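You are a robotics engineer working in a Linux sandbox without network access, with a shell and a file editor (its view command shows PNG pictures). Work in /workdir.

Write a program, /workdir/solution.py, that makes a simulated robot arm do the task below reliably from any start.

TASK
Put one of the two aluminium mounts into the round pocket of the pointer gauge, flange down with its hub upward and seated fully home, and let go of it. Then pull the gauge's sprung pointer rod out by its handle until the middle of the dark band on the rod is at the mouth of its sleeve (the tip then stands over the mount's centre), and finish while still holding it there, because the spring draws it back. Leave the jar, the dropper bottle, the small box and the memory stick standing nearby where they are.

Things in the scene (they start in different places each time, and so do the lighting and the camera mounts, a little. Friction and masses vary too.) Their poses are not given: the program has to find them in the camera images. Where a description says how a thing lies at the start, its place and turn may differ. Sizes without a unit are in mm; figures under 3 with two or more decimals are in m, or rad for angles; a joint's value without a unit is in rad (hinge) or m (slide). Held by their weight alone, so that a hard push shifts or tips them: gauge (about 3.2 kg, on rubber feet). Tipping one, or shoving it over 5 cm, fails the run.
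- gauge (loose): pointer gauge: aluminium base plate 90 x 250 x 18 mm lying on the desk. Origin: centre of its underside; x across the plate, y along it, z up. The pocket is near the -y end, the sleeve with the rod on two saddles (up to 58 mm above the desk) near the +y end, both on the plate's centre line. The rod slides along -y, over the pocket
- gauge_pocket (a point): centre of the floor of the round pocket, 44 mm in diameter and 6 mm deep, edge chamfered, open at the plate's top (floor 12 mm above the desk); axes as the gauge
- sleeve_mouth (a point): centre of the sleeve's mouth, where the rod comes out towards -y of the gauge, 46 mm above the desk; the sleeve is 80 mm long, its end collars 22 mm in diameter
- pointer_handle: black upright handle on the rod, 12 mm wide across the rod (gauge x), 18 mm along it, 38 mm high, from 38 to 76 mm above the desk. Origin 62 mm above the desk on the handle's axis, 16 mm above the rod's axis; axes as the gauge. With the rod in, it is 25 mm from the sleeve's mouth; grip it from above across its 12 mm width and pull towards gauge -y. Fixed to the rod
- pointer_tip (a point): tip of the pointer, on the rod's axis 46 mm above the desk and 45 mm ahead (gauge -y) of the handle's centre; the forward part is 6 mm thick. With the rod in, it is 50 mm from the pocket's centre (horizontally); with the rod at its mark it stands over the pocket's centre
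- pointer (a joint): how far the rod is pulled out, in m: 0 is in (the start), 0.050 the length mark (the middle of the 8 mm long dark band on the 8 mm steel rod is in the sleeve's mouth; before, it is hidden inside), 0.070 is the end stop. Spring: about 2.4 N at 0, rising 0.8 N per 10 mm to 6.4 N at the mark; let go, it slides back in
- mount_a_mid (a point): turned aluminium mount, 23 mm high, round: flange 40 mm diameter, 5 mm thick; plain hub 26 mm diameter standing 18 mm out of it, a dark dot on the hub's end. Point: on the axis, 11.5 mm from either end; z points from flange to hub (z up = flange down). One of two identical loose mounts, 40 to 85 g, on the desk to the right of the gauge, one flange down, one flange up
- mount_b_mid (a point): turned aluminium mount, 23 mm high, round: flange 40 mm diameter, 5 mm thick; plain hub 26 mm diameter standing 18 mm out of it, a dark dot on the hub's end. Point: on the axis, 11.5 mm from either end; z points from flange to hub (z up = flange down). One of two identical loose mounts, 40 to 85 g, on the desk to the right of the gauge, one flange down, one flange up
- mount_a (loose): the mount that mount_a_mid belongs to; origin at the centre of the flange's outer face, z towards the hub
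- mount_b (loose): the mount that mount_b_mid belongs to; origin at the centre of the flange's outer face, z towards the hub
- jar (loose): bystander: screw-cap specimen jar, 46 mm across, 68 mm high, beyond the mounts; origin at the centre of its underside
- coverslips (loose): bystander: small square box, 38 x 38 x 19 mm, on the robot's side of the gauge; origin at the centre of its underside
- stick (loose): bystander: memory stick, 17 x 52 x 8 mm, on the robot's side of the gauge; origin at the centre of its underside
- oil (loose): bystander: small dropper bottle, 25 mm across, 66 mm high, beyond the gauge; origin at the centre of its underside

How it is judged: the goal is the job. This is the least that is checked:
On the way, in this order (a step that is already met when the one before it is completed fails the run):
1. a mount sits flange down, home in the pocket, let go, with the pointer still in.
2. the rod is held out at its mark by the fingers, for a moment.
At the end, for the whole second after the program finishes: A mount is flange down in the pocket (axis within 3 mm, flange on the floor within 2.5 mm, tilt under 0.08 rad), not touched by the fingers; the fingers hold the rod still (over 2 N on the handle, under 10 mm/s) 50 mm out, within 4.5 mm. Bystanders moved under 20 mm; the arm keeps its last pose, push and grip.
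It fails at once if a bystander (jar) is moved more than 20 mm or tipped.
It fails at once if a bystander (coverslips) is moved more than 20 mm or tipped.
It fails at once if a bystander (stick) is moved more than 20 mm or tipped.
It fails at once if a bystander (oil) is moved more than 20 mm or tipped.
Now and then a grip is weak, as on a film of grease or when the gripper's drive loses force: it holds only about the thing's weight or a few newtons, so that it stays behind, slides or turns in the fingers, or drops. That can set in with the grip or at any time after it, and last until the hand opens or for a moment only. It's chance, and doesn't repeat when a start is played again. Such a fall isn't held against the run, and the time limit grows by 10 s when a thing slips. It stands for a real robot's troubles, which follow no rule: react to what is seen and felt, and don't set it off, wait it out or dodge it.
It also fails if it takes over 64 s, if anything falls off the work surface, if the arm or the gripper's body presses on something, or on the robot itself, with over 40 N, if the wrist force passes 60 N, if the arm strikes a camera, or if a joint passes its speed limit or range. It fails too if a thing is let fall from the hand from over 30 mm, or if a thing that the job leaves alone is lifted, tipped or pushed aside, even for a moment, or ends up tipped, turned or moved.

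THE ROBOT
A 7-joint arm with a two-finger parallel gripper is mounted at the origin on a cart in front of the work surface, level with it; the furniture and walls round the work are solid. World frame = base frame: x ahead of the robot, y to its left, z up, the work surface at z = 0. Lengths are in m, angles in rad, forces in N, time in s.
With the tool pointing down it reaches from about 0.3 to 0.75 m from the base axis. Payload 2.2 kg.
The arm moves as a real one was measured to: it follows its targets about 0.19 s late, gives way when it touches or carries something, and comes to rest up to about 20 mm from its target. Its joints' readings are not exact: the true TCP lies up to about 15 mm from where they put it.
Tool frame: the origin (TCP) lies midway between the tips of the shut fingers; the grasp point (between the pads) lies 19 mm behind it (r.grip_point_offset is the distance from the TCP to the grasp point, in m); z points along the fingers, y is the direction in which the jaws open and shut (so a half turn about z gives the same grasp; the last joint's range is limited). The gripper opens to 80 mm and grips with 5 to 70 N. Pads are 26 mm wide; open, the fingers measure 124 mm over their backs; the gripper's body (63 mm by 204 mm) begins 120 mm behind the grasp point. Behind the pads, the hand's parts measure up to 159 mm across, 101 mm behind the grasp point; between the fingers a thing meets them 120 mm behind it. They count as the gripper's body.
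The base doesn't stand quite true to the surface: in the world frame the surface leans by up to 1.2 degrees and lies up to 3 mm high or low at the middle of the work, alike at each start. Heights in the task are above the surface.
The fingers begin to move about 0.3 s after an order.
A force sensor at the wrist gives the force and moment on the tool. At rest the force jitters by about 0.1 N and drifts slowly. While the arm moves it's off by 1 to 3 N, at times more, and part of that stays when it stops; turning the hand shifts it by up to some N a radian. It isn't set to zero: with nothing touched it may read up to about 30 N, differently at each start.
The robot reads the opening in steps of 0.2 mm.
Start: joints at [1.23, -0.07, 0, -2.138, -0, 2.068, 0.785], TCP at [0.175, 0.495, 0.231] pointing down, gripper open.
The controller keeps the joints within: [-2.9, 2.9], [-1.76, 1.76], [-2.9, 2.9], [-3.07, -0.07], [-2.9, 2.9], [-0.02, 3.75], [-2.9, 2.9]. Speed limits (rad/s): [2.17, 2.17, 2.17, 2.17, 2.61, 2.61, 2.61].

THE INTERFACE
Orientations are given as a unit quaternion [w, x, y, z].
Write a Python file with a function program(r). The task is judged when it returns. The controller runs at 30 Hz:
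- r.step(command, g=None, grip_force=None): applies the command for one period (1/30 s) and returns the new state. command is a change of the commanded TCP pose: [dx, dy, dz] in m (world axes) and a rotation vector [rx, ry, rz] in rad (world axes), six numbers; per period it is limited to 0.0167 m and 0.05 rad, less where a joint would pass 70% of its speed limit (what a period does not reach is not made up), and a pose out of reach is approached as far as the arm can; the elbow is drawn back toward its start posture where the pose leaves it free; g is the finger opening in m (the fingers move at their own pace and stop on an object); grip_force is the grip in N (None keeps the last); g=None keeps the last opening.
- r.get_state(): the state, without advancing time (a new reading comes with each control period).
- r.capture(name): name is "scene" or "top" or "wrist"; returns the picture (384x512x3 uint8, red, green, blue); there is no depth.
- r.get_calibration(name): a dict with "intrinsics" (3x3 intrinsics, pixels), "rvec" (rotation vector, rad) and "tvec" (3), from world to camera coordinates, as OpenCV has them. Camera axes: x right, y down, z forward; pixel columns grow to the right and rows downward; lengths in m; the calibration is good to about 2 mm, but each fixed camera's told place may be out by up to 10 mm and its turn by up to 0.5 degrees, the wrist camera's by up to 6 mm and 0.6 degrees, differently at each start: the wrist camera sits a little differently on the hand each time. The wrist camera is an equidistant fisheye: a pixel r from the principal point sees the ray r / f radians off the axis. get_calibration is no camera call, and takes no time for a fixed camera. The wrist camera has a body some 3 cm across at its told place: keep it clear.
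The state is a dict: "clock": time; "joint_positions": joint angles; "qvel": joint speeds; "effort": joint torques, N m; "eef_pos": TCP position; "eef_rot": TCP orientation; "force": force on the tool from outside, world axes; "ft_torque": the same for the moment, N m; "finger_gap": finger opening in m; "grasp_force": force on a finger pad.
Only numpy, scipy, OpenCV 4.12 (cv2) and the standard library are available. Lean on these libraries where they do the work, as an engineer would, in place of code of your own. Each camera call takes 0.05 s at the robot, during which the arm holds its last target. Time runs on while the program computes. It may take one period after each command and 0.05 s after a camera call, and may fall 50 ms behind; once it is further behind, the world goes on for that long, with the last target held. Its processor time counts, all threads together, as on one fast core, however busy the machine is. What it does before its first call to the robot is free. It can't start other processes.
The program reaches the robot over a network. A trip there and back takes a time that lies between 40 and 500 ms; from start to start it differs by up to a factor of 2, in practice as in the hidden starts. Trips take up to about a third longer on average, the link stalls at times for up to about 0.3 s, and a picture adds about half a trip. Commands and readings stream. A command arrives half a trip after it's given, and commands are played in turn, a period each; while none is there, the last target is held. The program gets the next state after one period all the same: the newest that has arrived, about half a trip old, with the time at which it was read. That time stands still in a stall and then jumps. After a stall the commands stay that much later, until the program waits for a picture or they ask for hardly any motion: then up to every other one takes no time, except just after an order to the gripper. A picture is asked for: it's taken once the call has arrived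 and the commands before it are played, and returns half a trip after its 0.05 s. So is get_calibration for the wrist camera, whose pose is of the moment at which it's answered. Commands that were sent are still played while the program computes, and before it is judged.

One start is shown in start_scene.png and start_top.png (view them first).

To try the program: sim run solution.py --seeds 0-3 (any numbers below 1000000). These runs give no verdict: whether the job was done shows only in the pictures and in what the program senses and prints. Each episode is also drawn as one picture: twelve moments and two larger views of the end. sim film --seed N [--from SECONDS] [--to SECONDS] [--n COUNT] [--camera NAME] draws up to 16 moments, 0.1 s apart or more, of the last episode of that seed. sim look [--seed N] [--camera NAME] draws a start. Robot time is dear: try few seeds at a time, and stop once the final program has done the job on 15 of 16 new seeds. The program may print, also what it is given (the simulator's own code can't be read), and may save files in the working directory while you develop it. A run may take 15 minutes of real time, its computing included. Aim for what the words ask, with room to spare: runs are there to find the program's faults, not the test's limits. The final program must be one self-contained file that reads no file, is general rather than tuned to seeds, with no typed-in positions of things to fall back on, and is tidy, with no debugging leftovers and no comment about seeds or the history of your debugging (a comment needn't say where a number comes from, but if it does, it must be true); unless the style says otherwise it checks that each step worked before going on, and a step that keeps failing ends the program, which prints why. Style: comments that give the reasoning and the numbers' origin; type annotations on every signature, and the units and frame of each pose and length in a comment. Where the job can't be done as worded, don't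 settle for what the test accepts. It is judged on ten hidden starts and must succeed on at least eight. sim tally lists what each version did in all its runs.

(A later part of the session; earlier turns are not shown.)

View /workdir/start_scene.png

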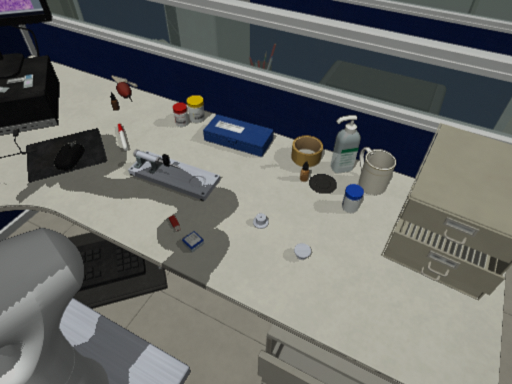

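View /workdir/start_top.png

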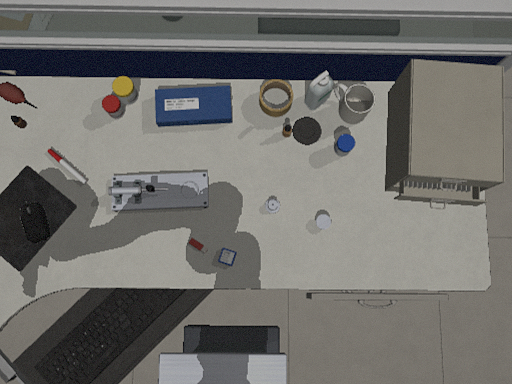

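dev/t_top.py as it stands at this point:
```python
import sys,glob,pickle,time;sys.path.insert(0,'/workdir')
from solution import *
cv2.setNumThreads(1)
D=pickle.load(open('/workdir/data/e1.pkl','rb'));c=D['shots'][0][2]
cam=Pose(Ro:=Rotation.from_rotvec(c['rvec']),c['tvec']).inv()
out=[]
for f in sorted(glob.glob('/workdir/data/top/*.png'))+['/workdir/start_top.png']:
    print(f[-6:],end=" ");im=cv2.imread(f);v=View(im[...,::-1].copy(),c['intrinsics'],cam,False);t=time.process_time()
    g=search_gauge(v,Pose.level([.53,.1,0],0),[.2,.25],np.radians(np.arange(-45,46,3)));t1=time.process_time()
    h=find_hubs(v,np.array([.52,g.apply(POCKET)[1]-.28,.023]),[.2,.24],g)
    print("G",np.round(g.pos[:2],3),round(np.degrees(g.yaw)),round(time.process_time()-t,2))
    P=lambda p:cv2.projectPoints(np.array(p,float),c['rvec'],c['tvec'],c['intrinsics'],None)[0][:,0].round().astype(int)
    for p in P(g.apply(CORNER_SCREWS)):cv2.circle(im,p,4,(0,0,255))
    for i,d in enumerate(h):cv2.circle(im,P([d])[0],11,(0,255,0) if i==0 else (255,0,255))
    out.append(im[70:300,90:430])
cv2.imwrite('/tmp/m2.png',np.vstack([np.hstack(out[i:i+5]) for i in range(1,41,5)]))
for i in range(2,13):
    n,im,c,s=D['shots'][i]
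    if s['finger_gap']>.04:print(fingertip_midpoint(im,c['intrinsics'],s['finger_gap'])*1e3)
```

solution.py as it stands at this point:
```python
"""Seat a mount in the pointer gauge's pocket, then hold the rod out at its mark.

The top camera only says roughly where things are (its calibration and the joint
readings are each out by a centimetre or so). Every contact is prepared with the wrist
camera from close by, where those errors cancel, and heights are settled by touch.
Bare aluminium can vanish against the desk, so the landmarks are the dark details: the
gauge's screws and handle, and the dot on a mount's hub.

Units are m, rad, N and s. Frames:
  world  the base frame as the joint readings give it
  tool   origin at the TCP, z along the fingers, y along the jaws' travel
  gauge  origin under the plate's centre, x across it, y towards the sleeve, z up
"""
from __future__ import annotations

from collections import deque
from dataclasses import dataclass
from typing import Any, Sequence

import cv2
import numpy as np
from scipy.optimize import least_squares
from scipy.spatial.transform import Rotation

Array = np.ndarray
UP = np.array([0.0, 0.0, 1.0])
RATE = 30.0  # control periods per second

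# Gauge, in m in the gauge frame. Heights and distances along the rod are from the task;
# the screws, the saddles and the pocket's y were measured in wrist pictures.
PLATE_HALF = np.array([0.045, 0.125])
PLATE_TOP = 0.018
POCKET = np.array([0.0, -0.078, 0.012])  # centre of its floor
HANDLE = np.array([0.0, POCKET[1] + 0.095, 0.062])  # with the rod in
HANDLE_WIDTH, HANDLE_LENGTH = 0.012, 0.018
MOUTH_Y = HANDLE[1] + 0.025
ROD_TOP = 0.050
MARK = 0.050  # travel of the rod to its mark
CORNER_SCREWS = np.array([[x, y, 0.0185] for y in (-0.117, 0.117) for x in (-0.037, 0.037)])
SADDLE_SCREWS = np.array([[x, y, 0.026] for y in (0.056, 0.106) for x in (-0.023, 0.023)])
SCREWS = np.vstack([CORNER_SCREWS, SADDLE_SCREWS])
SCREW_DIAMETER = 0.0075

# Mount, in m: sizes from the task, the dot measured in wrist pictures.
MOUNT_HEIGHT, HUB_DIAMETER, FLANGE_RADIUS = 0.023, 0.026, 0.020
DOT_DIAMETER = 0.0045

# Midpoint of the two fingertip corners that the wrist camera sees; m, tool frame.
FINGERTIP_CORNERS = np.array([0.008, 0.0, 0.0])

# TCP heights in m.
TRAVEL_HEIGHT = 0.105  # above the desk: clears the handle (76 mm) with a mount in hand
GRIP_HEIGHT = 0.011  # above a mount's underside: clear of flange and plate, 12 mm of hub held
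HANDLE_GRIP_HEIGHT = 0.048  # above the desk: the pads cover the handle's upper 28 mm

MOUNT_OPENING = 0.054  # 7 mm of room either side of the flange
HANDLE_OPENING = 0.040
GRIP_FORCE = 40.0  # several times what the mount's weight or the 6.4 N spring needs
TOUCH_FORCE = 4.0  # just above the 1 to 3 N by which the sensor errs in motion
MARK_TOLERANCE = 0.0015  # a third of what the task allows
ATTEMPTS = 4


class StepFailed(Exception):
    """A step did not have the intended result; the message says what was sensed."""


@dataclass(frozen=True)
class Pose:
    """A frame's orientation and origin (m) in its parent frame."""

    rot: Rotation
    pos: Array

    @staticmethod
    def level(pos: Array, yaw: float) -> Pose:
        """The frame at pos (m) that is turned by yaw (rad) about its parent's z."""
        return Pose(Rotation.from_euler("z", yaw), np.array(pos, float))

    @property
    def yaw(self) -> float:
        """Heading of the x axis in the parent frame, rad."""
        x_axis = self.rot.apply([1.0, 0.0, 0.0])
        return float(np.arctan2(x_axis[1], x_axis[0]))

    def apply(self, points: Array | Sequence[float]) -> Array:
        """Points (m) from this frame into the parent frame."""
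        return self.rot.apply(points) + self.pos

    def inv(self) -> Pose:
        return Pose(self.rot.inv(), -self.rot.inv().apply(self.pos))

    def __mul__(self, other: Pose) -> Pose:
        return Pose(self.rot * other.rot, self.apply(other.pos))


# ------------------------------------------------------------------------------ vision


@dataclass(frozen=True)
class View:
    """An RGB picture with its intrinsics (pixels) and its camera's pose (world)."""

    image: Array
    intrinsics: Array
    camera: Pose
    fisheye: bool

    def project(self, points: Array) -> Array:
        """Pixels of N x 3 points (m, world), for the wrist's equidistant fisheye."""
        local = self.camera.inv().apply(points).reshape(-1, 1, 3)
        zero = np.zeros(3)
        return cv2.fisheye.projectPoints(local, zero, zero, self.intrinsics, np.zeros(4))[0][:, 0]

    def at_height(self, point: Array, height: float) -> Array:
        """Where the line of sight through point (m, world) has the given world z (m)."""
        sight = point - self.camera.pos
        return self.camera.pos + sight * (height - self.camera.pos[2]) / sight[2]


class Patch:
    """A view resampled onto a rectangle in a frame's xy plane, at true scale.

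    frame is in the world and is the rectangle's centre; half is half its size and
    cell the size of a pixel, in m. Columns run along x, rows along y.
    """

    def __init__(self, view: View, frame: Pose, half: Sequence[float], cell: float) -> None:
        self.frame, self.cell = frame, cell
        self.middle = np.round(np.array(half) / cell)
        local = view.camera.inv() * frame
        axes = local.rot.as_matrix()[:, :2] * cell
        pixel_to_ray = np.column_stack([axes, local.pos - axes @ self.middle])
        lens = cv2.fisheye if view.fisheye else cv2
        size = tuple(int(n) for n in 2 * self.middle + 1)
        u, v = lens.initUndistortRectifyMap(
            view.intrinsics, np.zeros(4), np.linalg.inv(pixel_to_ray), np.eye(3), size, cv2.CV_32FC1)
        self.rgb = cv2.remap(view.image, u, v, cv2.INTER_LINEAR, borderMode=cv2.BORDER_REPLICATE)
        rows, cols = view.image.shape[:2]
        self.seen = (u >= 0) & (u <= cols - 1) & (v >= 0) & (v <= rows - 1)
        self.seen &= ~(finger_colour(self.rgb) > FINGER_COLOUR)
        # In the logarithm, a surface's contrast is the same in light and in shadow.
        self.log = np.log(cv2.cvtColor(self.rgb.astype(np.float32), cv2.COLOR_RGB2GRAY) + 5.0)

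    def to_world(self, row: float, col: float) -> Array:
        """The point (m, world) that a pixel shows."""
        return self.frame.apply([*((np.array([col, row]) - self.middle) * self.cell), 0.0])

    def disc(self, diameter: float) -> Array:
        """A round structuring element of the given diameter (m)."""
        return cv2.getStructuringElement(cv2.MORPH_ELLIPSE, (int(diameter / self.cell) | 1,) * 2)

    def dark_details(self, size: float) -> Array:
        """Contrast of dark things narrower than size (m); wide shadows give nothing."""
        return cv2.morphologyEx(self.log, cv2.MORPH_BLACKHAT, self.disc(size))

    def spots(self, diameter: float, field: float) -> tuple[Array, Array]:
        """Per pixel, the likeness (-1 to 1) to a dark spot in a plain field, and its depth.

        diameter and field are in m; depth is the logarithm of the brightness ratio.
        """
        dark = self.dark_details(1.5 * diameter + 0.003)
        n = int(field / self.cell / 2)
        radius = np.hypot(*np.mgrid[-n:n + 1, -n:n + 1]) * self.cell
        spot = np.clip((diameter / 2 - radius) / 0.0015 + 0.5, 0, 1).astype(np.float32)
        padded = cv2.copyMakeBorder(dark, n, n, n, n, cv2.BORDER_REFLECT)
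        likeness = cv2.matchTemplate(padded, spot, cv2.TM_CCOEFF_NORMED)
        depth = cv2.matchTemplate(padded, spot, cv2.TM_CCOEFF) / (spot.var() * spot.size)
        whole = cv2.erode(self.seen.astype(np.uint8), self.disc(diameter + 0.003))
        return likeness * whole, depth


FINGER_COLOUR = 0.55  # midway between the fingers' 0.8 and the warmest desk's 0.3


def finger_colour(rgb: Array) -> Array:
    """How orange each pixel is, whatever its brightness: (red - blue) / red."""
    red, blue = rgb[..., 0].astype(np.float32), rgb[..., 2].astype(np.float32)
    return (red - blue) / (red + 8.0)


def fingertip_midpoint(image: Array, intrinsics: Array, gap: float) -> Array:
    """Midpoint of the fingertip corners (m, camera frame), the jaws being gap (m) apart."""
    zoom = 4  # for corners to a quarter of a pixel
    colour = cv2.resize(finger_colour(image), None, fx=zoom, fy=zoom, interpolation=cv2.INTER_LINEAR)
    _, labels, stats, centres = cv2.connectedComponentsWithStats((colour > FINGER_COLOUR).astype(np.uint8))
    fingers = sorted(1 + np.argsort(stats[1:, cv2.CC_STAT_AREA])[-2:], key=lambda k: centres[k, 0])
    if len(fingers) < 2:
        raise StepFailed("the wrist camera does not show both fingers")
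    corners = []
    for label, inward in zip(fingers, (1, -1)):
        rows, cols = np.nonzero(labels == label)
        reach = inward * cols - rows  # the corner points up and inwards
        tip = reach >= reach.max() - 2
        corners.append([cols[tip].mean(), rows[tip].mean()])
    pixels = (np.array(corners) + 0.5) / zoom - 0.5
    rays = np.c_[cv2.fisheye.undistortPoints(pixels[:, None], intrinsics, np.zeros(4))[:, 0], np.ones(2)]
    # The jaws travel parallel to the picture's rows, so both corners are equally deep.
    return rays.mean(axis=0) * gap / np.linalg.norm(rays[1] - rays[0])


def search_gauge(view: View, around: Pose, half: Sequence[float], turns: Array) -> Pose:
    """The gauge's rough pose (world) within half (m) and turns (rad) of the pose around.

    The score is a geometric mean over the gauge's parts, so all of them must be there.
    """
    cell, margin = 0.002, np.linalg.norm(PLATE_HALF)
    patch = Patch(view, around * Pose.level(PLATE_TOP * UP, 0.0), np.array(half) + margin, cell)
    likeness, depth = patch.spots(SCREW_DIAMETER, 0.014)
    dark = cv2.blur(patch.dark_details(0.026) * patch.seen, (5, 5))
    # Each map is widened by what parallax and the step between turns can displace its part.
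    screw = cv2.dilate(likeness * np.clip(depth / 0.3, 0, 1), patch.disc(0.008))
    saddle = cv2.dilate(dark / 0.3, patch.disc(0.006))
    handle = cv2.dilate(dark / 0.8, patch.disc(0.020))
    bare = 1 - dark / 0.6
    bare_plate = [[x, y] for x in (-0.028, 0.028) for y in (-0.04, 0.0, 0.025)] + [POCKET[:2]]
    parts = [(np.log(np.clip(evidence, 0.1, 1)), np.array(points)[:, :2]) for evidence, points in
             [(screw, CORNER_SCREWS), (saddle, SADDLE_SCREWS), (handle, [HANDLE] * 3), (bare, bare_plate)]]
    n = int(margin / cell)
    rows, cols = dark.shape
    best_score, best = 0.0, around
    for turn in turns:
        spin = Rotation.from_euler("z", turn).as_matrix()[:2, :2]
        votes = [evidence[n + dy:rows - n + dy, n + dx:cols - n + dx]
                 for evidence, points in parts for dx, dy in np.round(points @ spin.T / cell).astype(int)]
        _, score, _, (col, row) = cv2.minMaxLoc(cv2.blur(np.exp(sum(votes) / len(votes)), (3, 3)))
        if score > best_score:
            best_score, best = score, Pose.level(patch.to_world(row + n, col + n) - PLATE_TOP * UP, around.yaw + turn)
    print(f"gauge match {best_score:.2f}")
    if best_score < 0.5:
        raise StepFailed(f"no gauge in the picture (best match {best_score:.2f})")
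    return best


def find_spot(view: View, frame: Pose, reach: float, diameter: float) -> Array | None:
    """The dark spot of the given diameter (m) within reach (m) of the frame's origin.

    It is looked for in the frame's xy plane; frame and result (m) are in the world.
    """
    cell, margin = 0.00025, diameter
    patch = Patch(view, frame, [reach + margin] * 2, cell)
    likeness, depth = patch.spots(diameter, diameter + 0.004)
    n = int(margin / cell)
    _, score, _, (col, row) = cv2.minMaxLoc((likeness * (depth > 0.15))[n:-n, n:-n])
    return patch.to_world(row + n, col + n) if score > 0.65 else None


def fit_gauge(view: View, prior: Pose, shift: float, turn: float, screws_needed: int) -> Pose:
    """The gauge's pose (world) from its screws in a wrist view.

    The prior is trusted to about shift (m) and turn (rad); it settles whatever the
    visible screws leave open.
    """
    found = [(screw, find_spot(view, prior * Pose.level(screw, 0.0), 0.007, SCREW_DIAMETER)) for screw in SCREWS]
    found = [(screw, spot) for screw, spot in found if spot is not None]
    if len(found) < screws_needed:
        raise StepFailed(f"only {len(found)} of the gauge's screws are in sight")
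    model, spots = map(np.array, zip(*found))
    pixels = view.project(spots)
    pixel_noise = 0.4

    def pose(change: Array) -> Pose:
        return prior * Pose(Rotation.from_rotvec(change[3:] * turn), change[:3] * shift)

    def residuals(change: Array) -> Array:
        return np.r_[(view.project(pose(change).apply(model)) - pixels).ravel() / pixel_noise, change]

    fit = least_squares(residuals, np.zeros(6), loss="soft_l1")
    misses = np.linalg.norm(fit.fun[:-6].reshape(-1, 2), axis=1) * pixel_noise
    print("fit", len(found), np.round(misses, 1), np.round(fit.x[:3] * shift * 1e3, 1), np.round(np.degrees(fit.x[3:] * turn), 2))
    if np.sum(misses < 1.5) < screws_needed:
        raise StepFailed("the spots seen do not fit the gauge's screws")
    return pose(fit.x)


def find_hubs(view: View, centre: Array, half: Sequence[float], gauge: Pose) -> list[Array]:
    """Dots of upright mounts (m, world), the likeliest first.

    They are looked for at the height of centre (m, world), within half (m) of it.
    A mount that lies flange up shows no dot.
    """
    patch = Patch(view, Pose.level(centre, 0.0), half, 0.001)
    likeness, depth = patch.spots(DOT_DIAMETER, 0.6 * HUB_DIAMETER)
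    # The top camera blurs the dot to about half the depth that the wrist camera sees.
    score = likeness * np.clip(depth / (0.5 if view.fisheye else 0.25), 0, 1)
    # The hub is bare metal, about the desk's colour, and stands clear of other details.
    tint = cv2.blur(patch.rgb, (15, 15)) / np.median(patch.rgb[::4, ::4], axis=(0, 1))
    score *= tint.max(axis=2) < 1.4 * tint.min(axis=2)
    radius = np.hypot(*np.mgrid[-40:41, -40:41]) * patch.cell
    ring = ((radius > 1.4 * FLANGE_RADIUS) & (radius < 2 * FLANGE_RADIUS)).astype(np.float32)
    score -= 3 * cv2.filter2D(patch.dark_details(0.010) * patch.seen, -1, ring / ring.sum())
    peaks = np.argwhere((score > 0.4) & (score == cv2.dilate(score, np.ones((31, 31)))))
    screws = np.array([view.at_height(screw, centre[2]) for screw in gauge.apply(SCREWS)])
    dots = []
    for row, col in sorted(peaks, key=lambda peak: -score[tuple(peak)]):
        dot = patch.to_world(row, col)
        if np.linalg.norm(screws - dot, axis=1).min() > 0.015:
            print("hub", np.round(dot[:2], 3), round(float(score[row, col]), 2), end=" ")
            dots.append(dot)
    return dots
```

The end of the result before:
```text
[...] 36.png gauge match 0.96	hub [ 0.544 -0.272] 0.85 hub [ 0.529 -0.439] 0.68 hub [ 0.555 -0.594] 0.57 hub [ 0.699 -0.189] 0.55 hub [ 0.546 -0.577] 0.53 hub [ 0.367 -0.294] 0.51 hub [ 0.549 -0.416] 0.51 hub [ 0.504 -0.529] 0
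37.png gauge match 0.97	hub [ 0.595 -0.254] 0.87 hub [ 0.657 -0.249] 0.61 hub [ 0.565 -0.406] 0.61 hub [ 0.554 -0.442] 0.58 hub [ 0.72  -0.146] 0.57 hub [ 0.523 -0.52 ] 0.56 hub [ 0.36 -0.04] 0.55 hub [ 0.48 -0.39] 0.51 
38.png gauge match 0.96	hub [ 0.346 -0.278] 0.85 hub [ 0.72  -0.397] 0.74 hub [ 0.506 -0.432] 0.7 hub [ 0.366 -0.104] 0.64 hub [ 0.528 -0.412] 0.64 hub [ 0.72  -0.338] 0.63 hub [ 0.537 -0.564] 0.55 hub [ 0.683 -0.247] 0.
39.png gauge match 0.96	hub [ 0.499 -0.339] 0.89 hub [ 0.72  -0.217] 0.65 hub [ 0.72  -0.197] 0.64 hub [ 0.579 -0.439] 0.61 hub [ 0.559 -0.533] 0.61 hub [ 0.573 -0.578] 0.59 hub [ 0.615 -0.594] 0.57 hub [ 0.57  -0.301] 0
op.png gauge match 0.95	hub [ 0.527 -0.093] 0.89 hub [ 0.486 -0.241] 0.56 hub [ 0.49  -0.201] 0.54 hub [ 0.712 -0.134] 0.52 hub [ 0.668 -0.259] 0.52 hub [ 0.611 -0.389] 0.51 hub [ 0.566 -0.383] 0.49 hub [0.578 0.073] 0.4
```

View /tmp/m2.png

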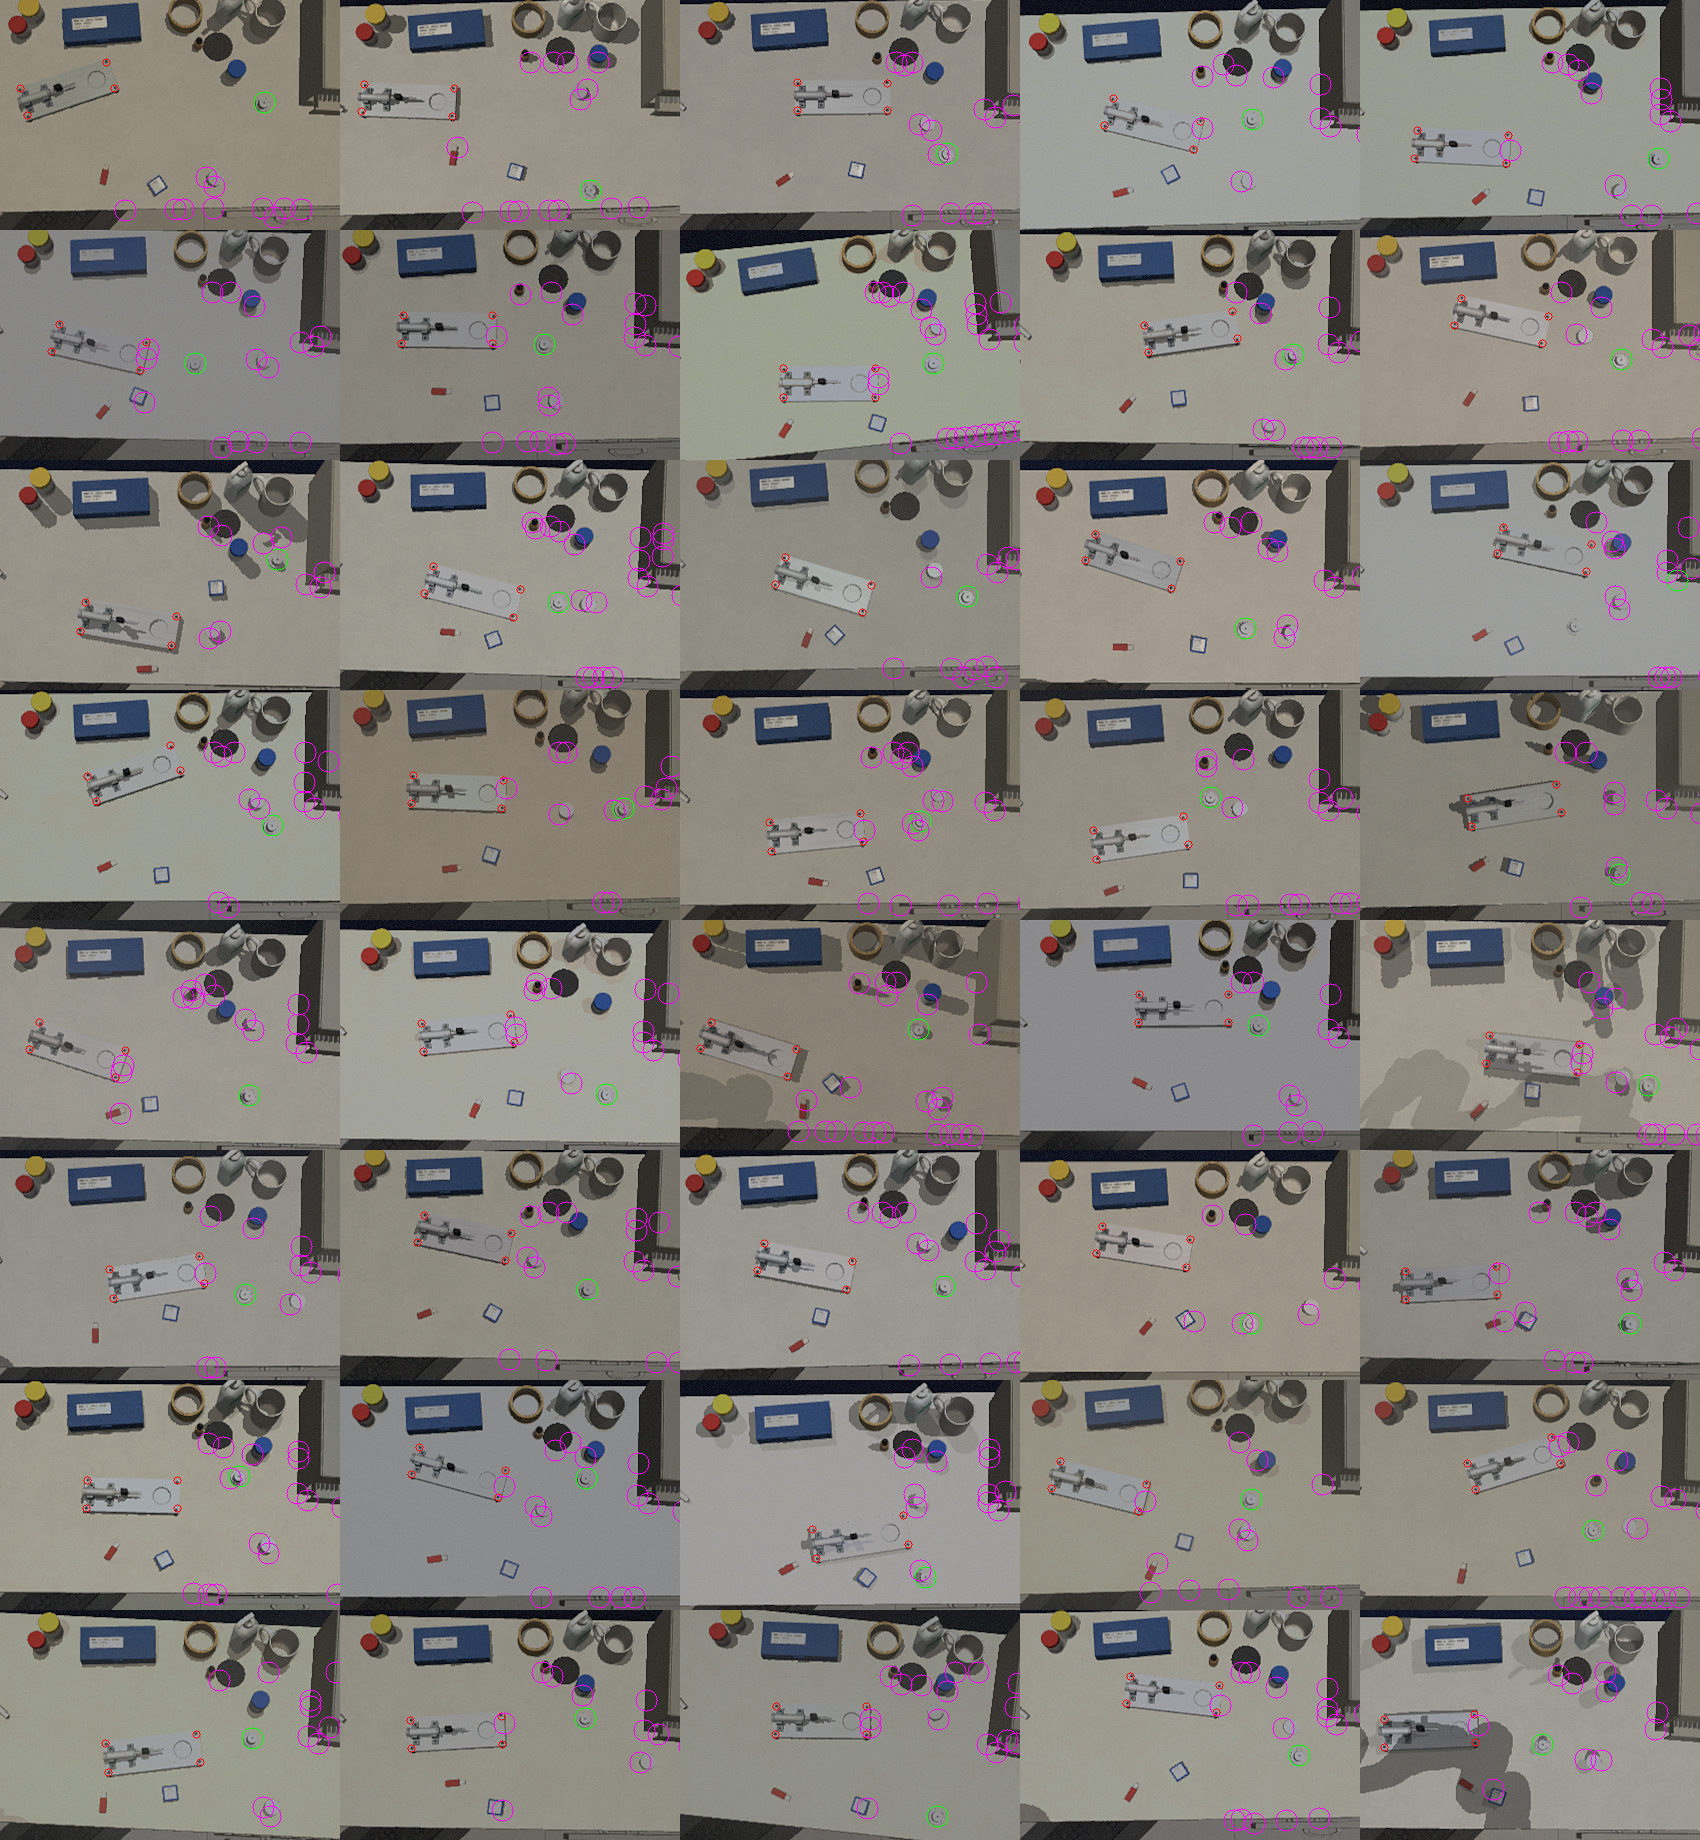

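```bash
cd /workdir; python3 - <<'E'
s=open('solution.py').read()
a=s.index('    # The hub is bare metal');b=s.index('    screws = np.array([view.at_height')
s=s[:a]+'''    # Round the dot lies bare metal, about the desk's colour and evenly bright ...
    tint = cv2.blur(patch.rgb, (15, 15)) / np.median(patch.rgb[::4, ::4], axis=(0, 1))
    score *= tint.max(axis=2) < 1.4 * tint.min(axis=2)
    face = patch.ring(1.2 * DOT_DIAMETER, 0.33 * HUB_DIAMETER).astype(np.uint8)
    score -= 0.25 * cv2.morphologyEx(patch.log, cv2.MORPH_GRADIENT, face)
    # ... and the mount stands clear of other details.
    clearing = patch.ring(1.4 * FLANGE_RADIUS, 2 * FLANGE_RADIUS)
    score -= 2 * cv2.filter2D(patch.dark_details(0.010) * patch.seen, -1, clearing / clearing.sum())
    peaks = np.argwhere((score > 0.55) & (score == cv2.dilate(score, np.ones((31, 31)))))
'''+s[b:]
s=s.replace('''    def dark_details(''','''    def ring(self, inner: float, outer: float) -> Array:
        """A mask of the pixels between two radii (m)."""
        n = int(outer / self.cell)
        radius = np.hypot(*np.mgrid[-n:n + 1, -n:n + 1]) * self.cell
        return (radius >= inner) & (radius <= outer)

    def dark_details(''')
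s+='''

def rod_travel(view: View, gauge: Pose) -> float:
    """How far the rod is out (m), from where its steel meets the black handle."""
    cell, rest_y = 0.00025, HANDLE[1] + HANDLE_LENGTH / 2
    patch = Patch(view, gauge * Pose.level([0.0, rest_y - 0.04, ROD_TOP], 0.0), [0.002, 0.055], cell)
    profile = patch.log.mean(axis=1)
    black, steel = int(0.012 / cell), int(0.004 / cell)
    step = np.r_[np.full(black, -1 / black), np.full(steel, 1 / steel)]
    contrast = np.correlate(profile, step, "valid")
    if contrast.max() < 0.4:
        raise StepFailed("the handle is not in sight")
    edge = patch.to_world(np.argmax(contrast) + black - 0.5, patch.middle[0])
    return float(rest_y - gauge.inv().apply(edge)[1])


# --------------------------------------------------------------------------------- arm


class Arm:
    """Moves the downward-pointing hand, and takes pictures with its camera.

    Joint friction leaves the arm several mm short of its target, so a PI loop on the
    measured pose adds a correction to the reference. The readings trail the commands by
    about 0.28 s; they are compared with the reference of that long ago.
    """

    GAIN_P, GAIN_I, GAIN_I_TURN = 0.6, 2.5, 0.8  # 1, 1/s, 1/s; more would hunt at this lag
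    COLLISION_FORCE = 25.0  # N, well below the 40 N allowed

    def __init__(self, robot: Any) -> None:
        self.robot = robot
        self.state = robot.get_state()
        self.sent = self.pose  # the controller's target, world
        self.target, self.yaw = self.pose.pos, self.pose.yaw  # the reference: m, rad, world
        self.correction = np.zeros(6)  # m and rad, world axes
        self.corrected = np.eye(6)  # projects onto the directions in which the hand is free
        self.recent_targets = deque([np.r_[self.target, self.yaw]] * 12, 12)
        self.recent_forces = deque([self.state["force"]] * 3, 3)
        self.recent_positions = deque([self.pose.pos] * 5, 5)
        self.force_zero = np.array(self.state["force"])
        self.held_width: float | None = None  # m; set while something should be in the jaws
        self.calibrate_camera()

    @property
    def pose(self) -> Pose:
        """The tool's pose (world)."""
        return Pose(Rotation.from_quat(self.state["eef_rot"], scalar_first=True), np.array(self.state["eef_pos"]))

    @property
    def force(self) -> Array:
        """Force on the tool since the last zeroing, over 0.1 s; N, world axes."""
        return np.mean(self.recent_forces, axis=0) - self.force_zero

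    @property
    def speed(self) -> float:
        """The TCP's speed, m/s."""
        return float(np.linalg.norm(self.recent_positions[-1] - self.recent_positions[0])) * RATE / 4

    def told_camera(self, name: str) -> tuple[Array, Pose]:
        """A camera's intrinsics (pixels) and pose (world) as the robot gives them."""
        told = self.robot.get_calibration(name)
        return told["intrinsics"], Pose(Rotation.from_rotvec(told["rvec"]), np.array(told["tvec"])).inv()

    def calibrate_camera(self) -> None:
        """Fix the wrist camera's place on the hand (told to 6 mm) by the fingertips it sees."""
        self.intrinsics, camera = self.told_camera("wrist")
        told = self.pose.inv() * camera
        tips = fingertip_midpoint(self.robot.capture("wrist"), self.intrinsics, self.state["finger_gap"])
        shift = FINGERTIP_CORNERS - told.apply(tips)
        print("camshift", np.round(shift * 1e3, 1))
        if np.linalg.norm(shift) > 0.015:
            raise StepFailed("the fingertips are not where the wrist camera should see them")
        self.camera = Pose(told.rot, told.pos + shift)  # tool frame

    def look_from_top(self) -> View:
        return View(self.robot.capture("top"), *self.told_camera("top"), fisheye=False)

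    def look(self) -> View:
        """A wrist picture, taken at rest so that the joint readings belong to it."""
        self.rest()
        image = self.robot.capture("wrist")
        self.state = self.robot.get_state()
        return View(image, self.intrinsics, self.pose * self.camera, fisheye=True)

    def send(self, command: Array, opening: float | None = None) -> None:
        """One control period; command is a change of target (m, rad, world axes)."""
        self.state = self.robot.step(command, g=opening, grip_force=GRIP_FORCE)
        self.recent_targets.append(np.r_[self.target, self.yaw])
        self.recent_forces.append(self.state["force"])
        self.recent_positions.append(self.state["eef_pos"])

    def check(self) -> None:
        """Raise if the hand has run into something or lost what it held."""
        if np.linalg.norm(self.force) > self.COLLISION_FORCE:
            raise StepFailed(f"the hand met {np.linalg.norm(self.force):.0f} N")
        if self.held_width is not None and self.state["finger_gap"] < self.held_width / 2:
            self.held_width = None
            raise StepFailed("it slipped out of the fingers")

    def tick(self, opening: float | None = None) -> None:
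        """Follow the reference for one period; opening is a new finger gap in m."""
        def pointing_down(yaw: float) -> Rotation:
            return Rotation.from_euler("xz", [np.pi, yaw])

        history = np.array(self.recent_targets)
        due = history[:8].mean(axis=0)
        pose = self.pose
        error = self.corrected @ np.r_[due[:3] - pose.pos, (pointing_down(due[3]) * pose.rot.inv()).as_rotvec()]
        # In fast motion the error is mostly lag, which must not be learnt.
        rate = np.abs(history[-1] - history[0]) * RATE / (len(history) - 1)
        error /= 1 + (np.linalg.norm(rate[:3]) / 0.1) ** 4 + (rate[3] / 0.2) ** 2
        error[:3] /= 1 + (rate[:3] / 0.02) ** 2
        self.correction += error * np.repeat([self.GAIN_I, self.GAIN_I_TURN], 3) / RATE
        self.correction = np.clip(self.correction, -np.repeat([0.03, 0.05], 3), np.repeat([0.03, 0.05], 3))
        wanted = self.target + self.correction[:3] + np.clip(self.GAIN_P * error[:3], -0.003, 0.003)
        shift = wanted - self.sent.pos
        shift /= max(1.0, np.linalg.norm(shift) / 0.014)  # inside the 16.7 mm per period
        turn = Rotation.from_rotvec(self.correction[3:]) * pointing_down(self.yaw) * self.sent.rot.inv()
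        self.sent = Pose(turn * self.sent.rot, self.sent.pos + shift)
        self.send(np.r_[shift, turn.as_rotvec()], opening)

    def rest(self) -> None:
        """Leave the target alone until the arm is still."""
        for period in range(int(RATE)):
            self.send(np.zeros(6))
            self.check()
            if period >= 5 and self.speed < 0.004:
                return

    def move(self, goal: Array, yaw: float | None = None, speed: float = 0.2) -> None:
        """Take the reference straight to goal (m, world) and yaw (rad) at a mean speed (m/s)."""
        start, start_yaw = self.target, self.yaw
        yaw = start_yaw if yaw is None else yaw
        duration = max(np.linalg.norm(goal - start) / speed, abs(yaw - start_yaw) / 0.6, 0.4)
        for phase in np.linspace(0, 1, int(duration * RATE) + 1)[1:]:
            share = phase * phase * (3 - 2 * phase)
            self.target, self.yaw = start + share * (goal - start), start_yaw + share * (yaw - start_yaw)
            self.tick()
            self.check()

    def settle(self, tolerance: float, timeout: float = 1.5) -> None:
        """Servo until the TCP is within tolerance (m) of the reference, for at most timeout (s)."""
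        for _ in range(int(timeout * RATE)):
            if np.linalg.norm(self.corrected[:3, :3] @ (self.target - self.pose.pos)) < tolerance and self.speed < 0.015:
                break
            self.tick()
            self.check()
        print(f"  settle {self.state['clock']:.1f} n={_}", np.round((self.pose.pos - self.target) * 1e3, 1))

    def rise(self, height: float) -> None:
        """Straight up to the world z height (m), unless already above it."""
        if height > self.target[2]:
            self.move(np.r_[self.target[:2], height], speed=0.12)

    def touch_down(self, lowest: float) -> Array:
        """Sink until the hand bears on something, but not below the world z lowest (m).

        Returns the TCP (m, world) at the contact, and takes the push off again.
        """
        speed = 0.02  # the lag then adds 5 mm of overrun, about 4 N
        self.force_zero = self.force_zero + self.force
        while self.pose.pos[2] > lowest and self.target[2] > lowest - 0.02:
            self.target = self.target - UP * speed / RATE
            self.tick()
            self.check()
            if self.force[2] > TOUCH_FORCE:
                self.rest()
                print(f"  touch {self.state['clock']:.1f}", np.round(self.force, 1), np.round((self.pose.pos - self.target) * 1e3, 1))
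                if self.force[2] > 0.75 * TOUCH_FORCE:  # still there at rest, so it is no noise
                    contact = self.pose.pos
                    self.set_reference(np.r_[self.target[:2], contact[2]])
                    self.correction[2] = 0.0
                    return contact
        raise StepFailed("nothing to touch at the expected height")

    def set_reference(self, position: Array) -> None:
        """Restart the reference at position (m, world), as if it had long been there."""
        self.target = position
        self.recent_targets.extend([np.r_[position, self.yaw]] * self.recent_targets.maxlen)

    def set_opening(self, opening: float) -> None:
        """Order a finger gap (m) without waiting for it."""
        self.held_width = None
        self.tick(opening)

    def wait_for_fingers(self) -> float:
        """Wait until the fingers have moved and stopped; returns their gap (m)."""
        gaps = []
        while len(gaps) < 2 * RATE and (len(gaps) < 0.55 * RATE or np.ptp(gaps[-4:]) > 0.0003):
            self.send(np.zeros(6))
            gaps.append(self.state["finger_gap"])
        return gaps[-1]

    def grip(self, width: float) -> None:
        """Close on a thing of the given width (m)."""
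        self.send(np.zeros(6), 0.0)
        gap = self.wait_for_fingers()
        print(f"  grip {self.state['clock']:.1f} {gap * 1e3:.1f} {self.state['grasp_force']:.1f}", np.round(self.force, 1))
        if abs(gap - width) > 0.004:
            raise StepFailed(f"the fingers closed to {gap * 1e3:.0f} mm, not {width * 1e3:.0f} mm")
        self.held_width = width


# -------------------------------------------------------------------------------- task


class Job:
    """The task's steps, with what is known of the scene."""

    def __init__(self, robot: Any) -> None:
        self.arm = Arm(robot)
        top = self.arm.look_from_top()
        # Search all that the arm reaches ahead of it (0.3 to 0.75 m); the gauge's pocket
        # end points to the right, where the mounts are.
        reach = Pose.level([0.525, 0.0, 0.0], 0.0)
        self.gauge = search_gauge(top, reach, [0.225, 0.35], np.radians(np.arange(-60, 61, 2)))  # world
        dots = find_hubs(top, reach.pos + MOUNT_HEIGHT * UP, [0.225, 0.5], self.gauge)
        dots = [dot for dot in dots if self.gauge.inv().apply(dot)[1] < 0]
        if not dots:
            raise StepFailed("the top camera shows no mount with its hub upward")
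        self.dot = dots[0]  # where the mount's dot was last known to be; m, world

    @property
    def hand_yaw(self) -> float:
        """The yaw (rad) that puts the jaws across the gauge and the camera towards its sleeve."""
        return self.gauge.yaw + np.pi / 2

    def above_desk(self, point: Array, height: float) -> Array:
        """The point (m, world) at height (m) above the desk, over the given one."""
        return np.r_[point[:2], self.gauge.pos[2] + height]

    def update_gauge(self, view: View) -> None:
        """Refit the gauge from here: the readings' error changes by a few mm between poses."""
        self.gauge = fit_gauge(view, self.gauge, 0.002, np.radians(0.3), screws_needed=2)

    def survey_gauge(self) -> None:
        """Find the gauge exactly, from a height at which all eight screws are in sight."""
        self.arm.move(self.gauge.apply([0.0, -0.035, 0.16]), self.hand_yaw, speed=0.22)
        view = self.arm.look()
        self.gauge = search_gauge(view, self.gauge, [0.04, 0.04], np.radians(np.arange(-6, 7)))
        for _ in range(2):  # the second pass looks for the screws at the right height
            self.gauge = fit_gauge(view, self.gauge, 0.01, np.radians(1.5), screws_needed=5)
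        print("gauge", np.round(self.gauge.pos * 1e3, 1), np.round(self.gauge.rot.as_euler("xyz", degrees=True), 2))

    def find_dot(self, view: View, near: Array, reach: float) -> Array:
        """The mount's dot (m, world), within reach (m) of near and at its height."""
        dot = find_spot(view, Pose.level(near, 0.0), reach, DOT_DIAMETER)
        if dot is None:
            raise StepFailed("the mount's dot is not where it should be")
        return dot

    def locate_mount(self) -> None:
        """Find the upright mount, and leave the open hand just above its hub."""
        arm = self.arm
        arm.set_opening(MOUNT_OPENING)
        yaw = np.pi / 2  # the hand's long side lies along x, clear of the furniture on the right
        for _ in range(3):
            arm.move(self.above_desk(self.dot, TRAVEL_HEIGHT), yaw)
            view = arm.look()
            dots = find_hubs(view, self.above_desk(self.dot, MOUNT_HEIGHT), [0.15, 0.15], self.gauge)
            if not dots:
                raise StepFailed("the wrist camera shows no mount with its hub upward")
            self.dot = dots[0]
            on_plate = view.at_height(self.dot, self.gauge.pos[2] + PLATE_TOP + MOUNT_HEIGHT)
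            if np.all(np.abs(self.gauge.inv().apply(on_plate)[:2]) < PLATE_HALF):
                self.dot = on_plate
            if np.linalg.norm((self.dot - arm.pose.pos)[:2]) < 0.04:
                break
        # One picture gives no height; the shut fingers feel for the top of the hub.
        arm.set_opening(0.0)
        arm.move(self.dot + 0.015 * UP, speed=0.08)
        arm.wait_for_fingers()
        top = arm.touch_down(self.dot[2] - 0.015)[2]
        print("  hub top - expected", round((top - self.dot[2]) * 1e3, 1))
        arm.set_opening(MOUNT_OPENING)
        arm.move(arm.target + 0.008 * UP)
        arm.wait_for_fingers()
        guess = view.at_height(self.dot, top)
        self.dot = self.find_dot(arm.look(), guess, 0.008)
        print("  dot - guess", np.round((self.dot - guess) * 1e3, 1))

    def pick_mount(self) -> Array:
        """Grip the hub; returns the dot's place in the hand (m, tool frame)."""
        arm = self.arm
        arm.move(self.dot + (GRIP_HEIGHT - MOUNT_HEIGHT) * UP, speed=0.03)
        arm.settle(0.002)
        arm.grip(HUB_DIAMETER)
        self.dot = self.find_dot(arm.look(), self.dot, 0.008)
        print("  held", np.round(arm.pose.inv().apply(self.dot) * 1e3, 1))
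        return arm.pose.inv().apply(self.dot)

    def seat_error(self, dot: Array) -> Array:
        """How far a dot (m, world) is from that of a seated mount; m, gauge axes."""
        return self.gauge.inv().apply(dot) - POCKET - MOUNT_HEIGHT * UP

    def is_seated(self, dot: Array) -> bool:
        """Whether a mount with this dot (m, world) is home: the rim is 2 mm aside and 6 mm up."""
        error = self.seat_error(dot)
        print("  seat error", np.round(error * 1e3, 1))
        return bool(np.linalg.norm(error[:2]) < 0.003 and abs(error[2]) < 0.003)

    def place_mount(self, held: Array) -> None:
        """Carry the mount, its dot at held (m, tool frame), into the pocket and let go."""
        arm = self.arm

        def tcp_for(clearance: float) -> Array:
            """The TCP (m, world) that centres the flange clearance (m) over the pocket's floor."""
            return self.gauge.apply(POCKET + MOUNT_HEIGHT * UP) + clearance * UP - arm.pose.rot.apply(held)

        arm.rise(self.gauge.pos[2] + TRAVEL_HEIGHT)
        arm.move(self.above_desk(self.gauge.apply(POCKET), TRAVEL_HEIGHT), self.hand_yaw)
        arm.move(tcp_for(0.03), speed=0.08)
        arm.settle(0.003, 0.6)
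        view = arm.look()
        self.update_gauge(view)
        dot = self.find_dot(view, arm.pose.apply(held), 0.008)
        print("  held now", np.round(arm.pose.inv().apply(dot) * 1e3, 1))
        arm.move(tcp_for(0.02), speed=0.03)
        arm.touch_down(tcp_for(-0.008)[2])
        view = arm.look()
        self.update_gauge(view)
        self.dot = self.find_dot(view, arm.pose.apply(held), 0.008)
        self.is_seated(self.dot)
        arm.set_opening(HANDLE_OPENING)
        arm.wait_for_fingers()
        view = arm.look()
        self.update_gauge(view)
        self.dot = self.find_dot(view, self.dot, 0.008)
        if not self.is_seated(self.dot):
            raise StepFailed("the mount is not home in the pocket")

    def pull_rod(self) -> None:
        arm = self.arm
        arm.rise(self.gauge.pos[2] + TRAVEL_HEIGHT)
        arm.move(self.gauge.apply([0.0, HANDLE[1], TRAVEL_HEIGHT]), self.hand_yaw, speed=0.12)
        arm.settle(0.003, 0.6)
        view = arm.look()
        self.update_gauge(view)
        self.is_seated(self.find_dot(view, self.dot, 0.008))
        print("  rod", round(rod_travel(view, self.gauge) * 1e3, 1))
        arm.move(self.gauge.apply([0.0, HANDLE[1], HANDLE_GRIP_HEIGHT]), self.hand_yaw, speed=0.05)
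        arm.settle(0.002)
        arm.force_zero = arm.force_zero + arm.force
        arm.grip(HANDLE_WIDTH)
        view = arm.look()
        self.update_gauge(view)
        travel = rod_travel(view, self.gauge)
        print("  rod", round(travel * 1e3, 1))
        outward = self.gauge.rot.apply([0.0, -1.0, 0.0])
        arm.corrected = np.outer(np.r_[outward, 0, 0, 0], np.r_[outward, 0, 0, 0])
        start = arm.pose.pos
        for _ in range(4):
            arm.move(arm.target + outward * (MARK - travel + outward @ (arm.pose.pos - arm.target)), speed=0.04)
            arm.settle(0.0008, 2.0)
            view = arm.look()
            self.update_gauge(view)
            travel = rod_travel(view, self.gauge)
            print("  rod", round(travel * 1e3, 1), "hand", np.round(self.gauge.rot.inv().apply(arm.pose.pos - start) * 1e3, 1), np.round(self.gauge.rot.inv().apply(arm.force), 1))
            if abs(travel - MARK) < MARK_TOLERANCE:
                break


def program(r: Any) -> None:
    cv2.setNumThreads(1)
    try:
        job = Job(r)
        job.survey_gauge()
        job.locate_mount()
        job.place_mount(job.pick_mount())
        job.pull_rod()
    except StepFailed as failure:
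        print(f"Stopped: {failure}")
'''
open('solution.py','w').write(s)
E
cat > dev/rec.py <<'E'


_program = program
def program(r):
    import pickle, os, traceback
    D = {'views': [], 'log': [], 'gauges': []}
    class Rec:
        def __getattr__(s, k): return getattr(r, k)
        def step(s, c, g=None, grip_force=None):
            st = r.step(c, g=g, grip_force=grip_force); D['log'].append((np.array(c), g, st)); return st
    def wrap(name):
        f = getattr(Arm, name)
        def w(self):
            v = f(self); D['views'].append((v.image, v.intrinsics, v.camera.rot.as_quat(), v.camera.pos, v.fisheye, dict(self.state))); return v
        setattr(Arm, name, w)
    wrap('look'); wrap('look_from_top')
    fg = globals()['fit_gauge']
    def fg2(*a, **k):
        g = fg(*a, **k); D['gauges'].append((len(D['views']) - 1, g.rot.as_quat(), g.pos)); return g
    globals()['fit_gauge'] = fg2
    try: _program(Rec())
    except Exception: print(traceback.format_exc())
    name = 'data/run_%08x.pkl' % (int(D['views'][0][0].sum()) if D['views'] else 0); print(name)
    pickle.dump(D, open(name, 'wb'))
E
cat > dev/go.sh <<'E'
cd /workdir; cat solution.py dev/rec.py ${2:-} > dev/trial.py; sim run dev/trial.py --seeds $1
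E
sed -i 's/h=find_hubs.*/h=find_hubs(v,np.array([.525,0,.023]),[.225,.5],g);h=[d for d in h if g.inv().apply(d)[1]<0]/' dev/t_top.py; python3 dev/t_top.py | head -82 | paste - - | cut -c1-150; bash dev/go.sh 0
```

```text
00.png gauge match 0.95	hub [ 0.569 -0.134] 0.87 hub [0.309 0.411] 0.64 hub [0.314 0.386] 0.61 G [0.504 0.092] -21 0.2
01.png gauge match 0.93	hub [ 0.611 -0.304] 0.86 hub [0.328 0.402] 0.74 hub [0.324 0.425] 0.58 G [0.65  0.208] 18 0.16
02.png gauge match 0.94	hub [ 0.385 -0.262] 0.88 hub [0.321 0.373] 0.68 hub [0.493 0.073] 0.61 hub [0.323 0.348] 0.58 G [0.618 0.204] -3 0.17
03.png gauge match 0.95	hub [ 0.478 -0.308] 0.85 hub [ 0.476 -0.283] 0.64 hub [0.323 0.381] 0.61 hub [0.53  0.403] 0.58 G [ 0.628 -0.04 ] 0 0.17
04.png gauge match 0.96	hub [ 0.568 -0.22 ] 0.86 hub [0.384 0.082] 0.62 hub [ 0.559 -0.042] 0.58 hub [ 0.75  -0.341] 0.56 G [0.556 0.036] -15 0.17
05.png gauge match 0.95	hub [ 0.465 -0.385] 0.88 hub [ 0.3   -0.403] 0.65 hub [0.315 0.355] 0.65 hub [0.58 0.37] 0.61 hub [0.313 0.379] 0.61 hub [0.49
06.png gauge match 0.95	hub [ 0.529 -0.124] 0.85 hub [0.345 0.392] 0.64 hub [0.342 0.409] 0.63 hub [0.614 0.388] 0.61 G [0.574 0.122] -12 0.17
07.png gauge match 0.92	hub [ 0.581 -0.148] 0.86 hub [0.321 0.426] 0.67 G [0.62  0.102] 0 0.17
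08.png gauge match 0.96	hub [ 0.53  -0.274] 0.89 hub [ 0.495 -0.132] 0.79 hub [ 0.479 -0.019] 0.67 hub [0.491 0.115] 0.58 hub [ 0.625 -0.268] 0.56 G [
09.png gauge match 0.95	hub [ 0.554 -0.326] 0.88 hub [0.331 0.376] 0.66 hub [0.601 0.366] 0.59 G [ 0.614 -0.062] 9 0.2
10.png gauge match 0.95	hub [ 0.54  -0.294] 0.86 hub [0.316 0.399] 0.61 hub [0.311 0.421] 0.58 G [0.644 0.014] -12 0.19
11.png gauge match 0.94	hub [ 0.62  -0.339] 0.89 hub [ 0.662 -0.305] 0.65 hub [ 0.415 -0.16 ] 0.62 hub [ 0.433 -0.188] 0.62 hub [0.307 0.4  ] 0.56 G [
12.png gauge match 0.96	hub [ 0.507 -0.184] 0.87 hub [0.429 0.065] 0.66 hub [0.335 0.404] 0.63 hub [ 0.537 -0.041] 0.57 G [0.536 0.036] -15 0.19
13.png gauge match 0.95	hub [ 0.522 -0.36 ] 0.85 hub [0.33  0.375] 0.71 hub [ 0.525 -0.087] 0.55 G [0.554 0.008] -18 0.19
14.png gauge match 0.96	hub [ 0.44 -0.2 ] 0.88 hub [0.304 0.394] 0.67 hub [0.3   0.421] 0.66 hub [ 0.722 -0.222] 0.59 hub [0.504 0.431] 0.56 G [0.616 
15.png gauge match 0.96	hub [ 0.446 -0.175] 0.88 hub [0.316 0.384] 0.7 hub [0.318 0.356] 0.65 G [ 0.648 -0.098] -12 0.18
16.png gauge match 0.94	hub [ 0.525 -0.321] 0.87 hub [0.328 0.388] 0.6 hub [ 0.706 -0.03 ] 0.56 G [0.664 0.034] 21 0.17
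17.png gauge match 0.94	hub [ 0.569 -0.353] 0.85 hub [0.75  0.197] 0.72 hub [0.323 0.387] 0.65 G [0.614 0.076] -3 0.18
18.png gauge match 0.94	hub [ 0.535 -0.241] 0.86 hub [0.323 0.363] 0.68 hub [ 0.589 -0.297] 0.61 hub [ 0.378 -0.006] 0.55 G [0.508 0.026] 6 0.17
19.png gauge match 0.94	hub [ 0.598 -0.113] 0.88 hub [0.311 0.387] 0.7 hub [0.313 0.37 ] 0.65 hub [0.307 0.409] 0.64 hub [ 0.3   -0.323] 0.59 hub [ 0.
20.png gauge match 0.94	hub [ 0.4   -0.283] 0.87 hub [0.309 0.426] 0.65 hub [0.411 0.014] 0.58 G [ 0.578 -0.02 ] 9 0.18
21.png gauge match 0.93	hub [ 0.422 -0.26 ] 0.85 hub [0.314 0.432] 0.6 hub [0.3   0.375] 0.6 hub [ 0.75  -0.092] 0.58 hub [0.535 0.097] 0.56 G [0.54  
22.png gauge match 0.95	hub [ 0.425 -0.304] 0.88 hub [0.314 0.387] 0.59 hub [0.585 0.169] 0.57 G [0.584 0.05 ] 6 0.18
23.png gauge match 0.93	hub [ 0.592 -0.238] 0.83 hub [0.75  0.003] 0.66 hub [0.75 0.03] 0.59 G [0.542 0.2  ] -18 0.18
24.png gauge match 0.95	hub [ 0.603 -0.237] 0.88 hub [0.44  0.038] 0.67 hub [0.331 0.392] 0.63 hub [ 0.66  -0.103] 0.57 hub [ 0.658 -0.142] 0.56 hub [
25.png gauge match 0.91	hub [ 0.447 -0.359] 0.87 hub [0.338 0.411] 0.68 hub [ 0.67  -0.139] 0.61 hub [ 0.455 -0.279] 0.6 hub [ 0.58  -0.385] 0.55 G [ 
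26.png gauge match 0.96	hub [ 0.502 -0.251] 0.88 hub [0.317 0.398] 0.63 G [ 0.548 -0.026] 9 0.17
27.png gauge match 0.94	hub [ 0.514 -0.259] 0.81 hub [0.343 0.428] 0.65 hub [0.347 0.394] 0.6 G [0.652 0.058] -12 0.19
28.png gauge match 0.95	hub [ 0.523 -0.302] 0.87 hub [ 0.75  -0.257] 0.71 hub [0.309 0.407] 0.65 hub [0.311 0.385] 0.64 hub [ 0.55 -0.5 ] 0.58 G [0.57
29.png gauge match 0.96	hub [ 0.428 -0.214] 0.86 hub [0.304 0.393] 0.69 hub [0.306 0.377] 0.68 hub [0.3   0.415] 0.6 hub [ 0.75  -0.346] 0.56 G [0.628
30.png gauge match 0.96	hub [ 0.427 -0.312] 0.85 hub [0.34  0.389] 0.67 G [0.532 0.142] 3 0.16
31.png gauge match 0.94	hub [ 0.628 -0.239] 0.85 hub [ 0.3  -0.39] 0.64 hub [0.328 0.403] 0.6 hub [ 0.3   -0.309] 0.58 G [0.58  0.038] 0 0.17
32.png gauge match 0.96	hub [ 0.622 -0.257] 0.86 hub [0.316 0.404] 0.62 hub [ 0.632 -0.017] 0.56 G [0.64  0.074] -15 0.17
33.png gauge match 0.95	hub [ 0.369 -0.248] 0.86 hub [ 0.75  -0.249] 0.64 hub [ 0.58  -0.226] 0.63 G [ 0.47  -0.086] 9 0.17
34.png gauge match 0.96	hub [ 0.568 -0.218] 0.79 hub [0.622 0.22 ] 0.58 hub [0.323 0.381] 0.57 G [0.602 0.176] -15 0.17
35.png gauge match 0.96	hub [ 0.486 -0.221] 0.85 hub [0.3  0.37] 0.62 hub [0.322 0.397] 0.56 G [ 0.664 -0.018] 18 0.17
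36.png gauge match 0.96	hub [ 0.544 -0.271] 0.86 hub [ 0.75  -0.148] 0.68 hub [0.328 0.412] 0.67 hub [0.402 0.1  ] 0.64 hub [ 0.31  -0.069] 0.57 hub [
37.png gauge match 0.97	hub [ 0.595 -0.254] 0.87 hub [0.32 0.38] 0.67 hub [0.316 0.41 ] 0.63 hub [0.431 0.052] 0.63 hub [0.567 0.2  ] 0.56 G [0.56  0.
38.png gauge match 0.96	hub [ 0.346 -0.278] 0.87 G [0.592 0.014] 0 0.17
39.png gauge match 0.96	hub [ 0.499 -0.339] 0.89 G [ 0.662 -0.016] -6 0.17
op.png gauge match 0.95	hub [ 0.527 -0.093] 0.88 hub [0.311 0.43 ] 0.7 hub [0.316 0.401] 0.59 hub [ 0.486 -0.241] 0.56 G [0.564 0.198] 3 0.17
seed 0: ran (8.46 s, 0.17 s of it while the program computed)
  peaks (forces smoothed over 0.04 s; joint_speed as a share of its limit): {'wrist_N': 1.64, 'joint_speed': 0.45}
  printed:
    camshift [-1.3 -2.   3.8]
    gauge match 0.97
    hub [ 0.569 -0.134] 0.88 hub [0.309 0.411] 0.64 hub [0.315 0.365] 0.62 hub [0.314 0.386] 0.6 hub [ 0.57  -0.419] 0.56 gauge match 0.96
    fit 8 [0.1 0.1 0.1 0.3 0.3 0.3 0.2 0.3] [ 0.8 -0.3  0.5] [ 0.52 -1.39  0.51]
    fit 8 [0.1 0.1 0.2 0.3 0.3 0.3 0.3 0.3] [ 0.2  0.  -0.4] [-0.11 -0.3   0.03]
    gauge [5.067e+02 8.180e+01 1.000e-01] [  0.4   -1.69 -20.46]
    hub [ 0.419 -0.193] 0.64 hub [ 0.57  -0.147] 0.61 Stopped: the wrist camera shows no mount with its hub upward
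    data/run_03cd4771.pkl
seed 0 drawn, picture: /workdir/pics/film_2_0.png
1 run
```

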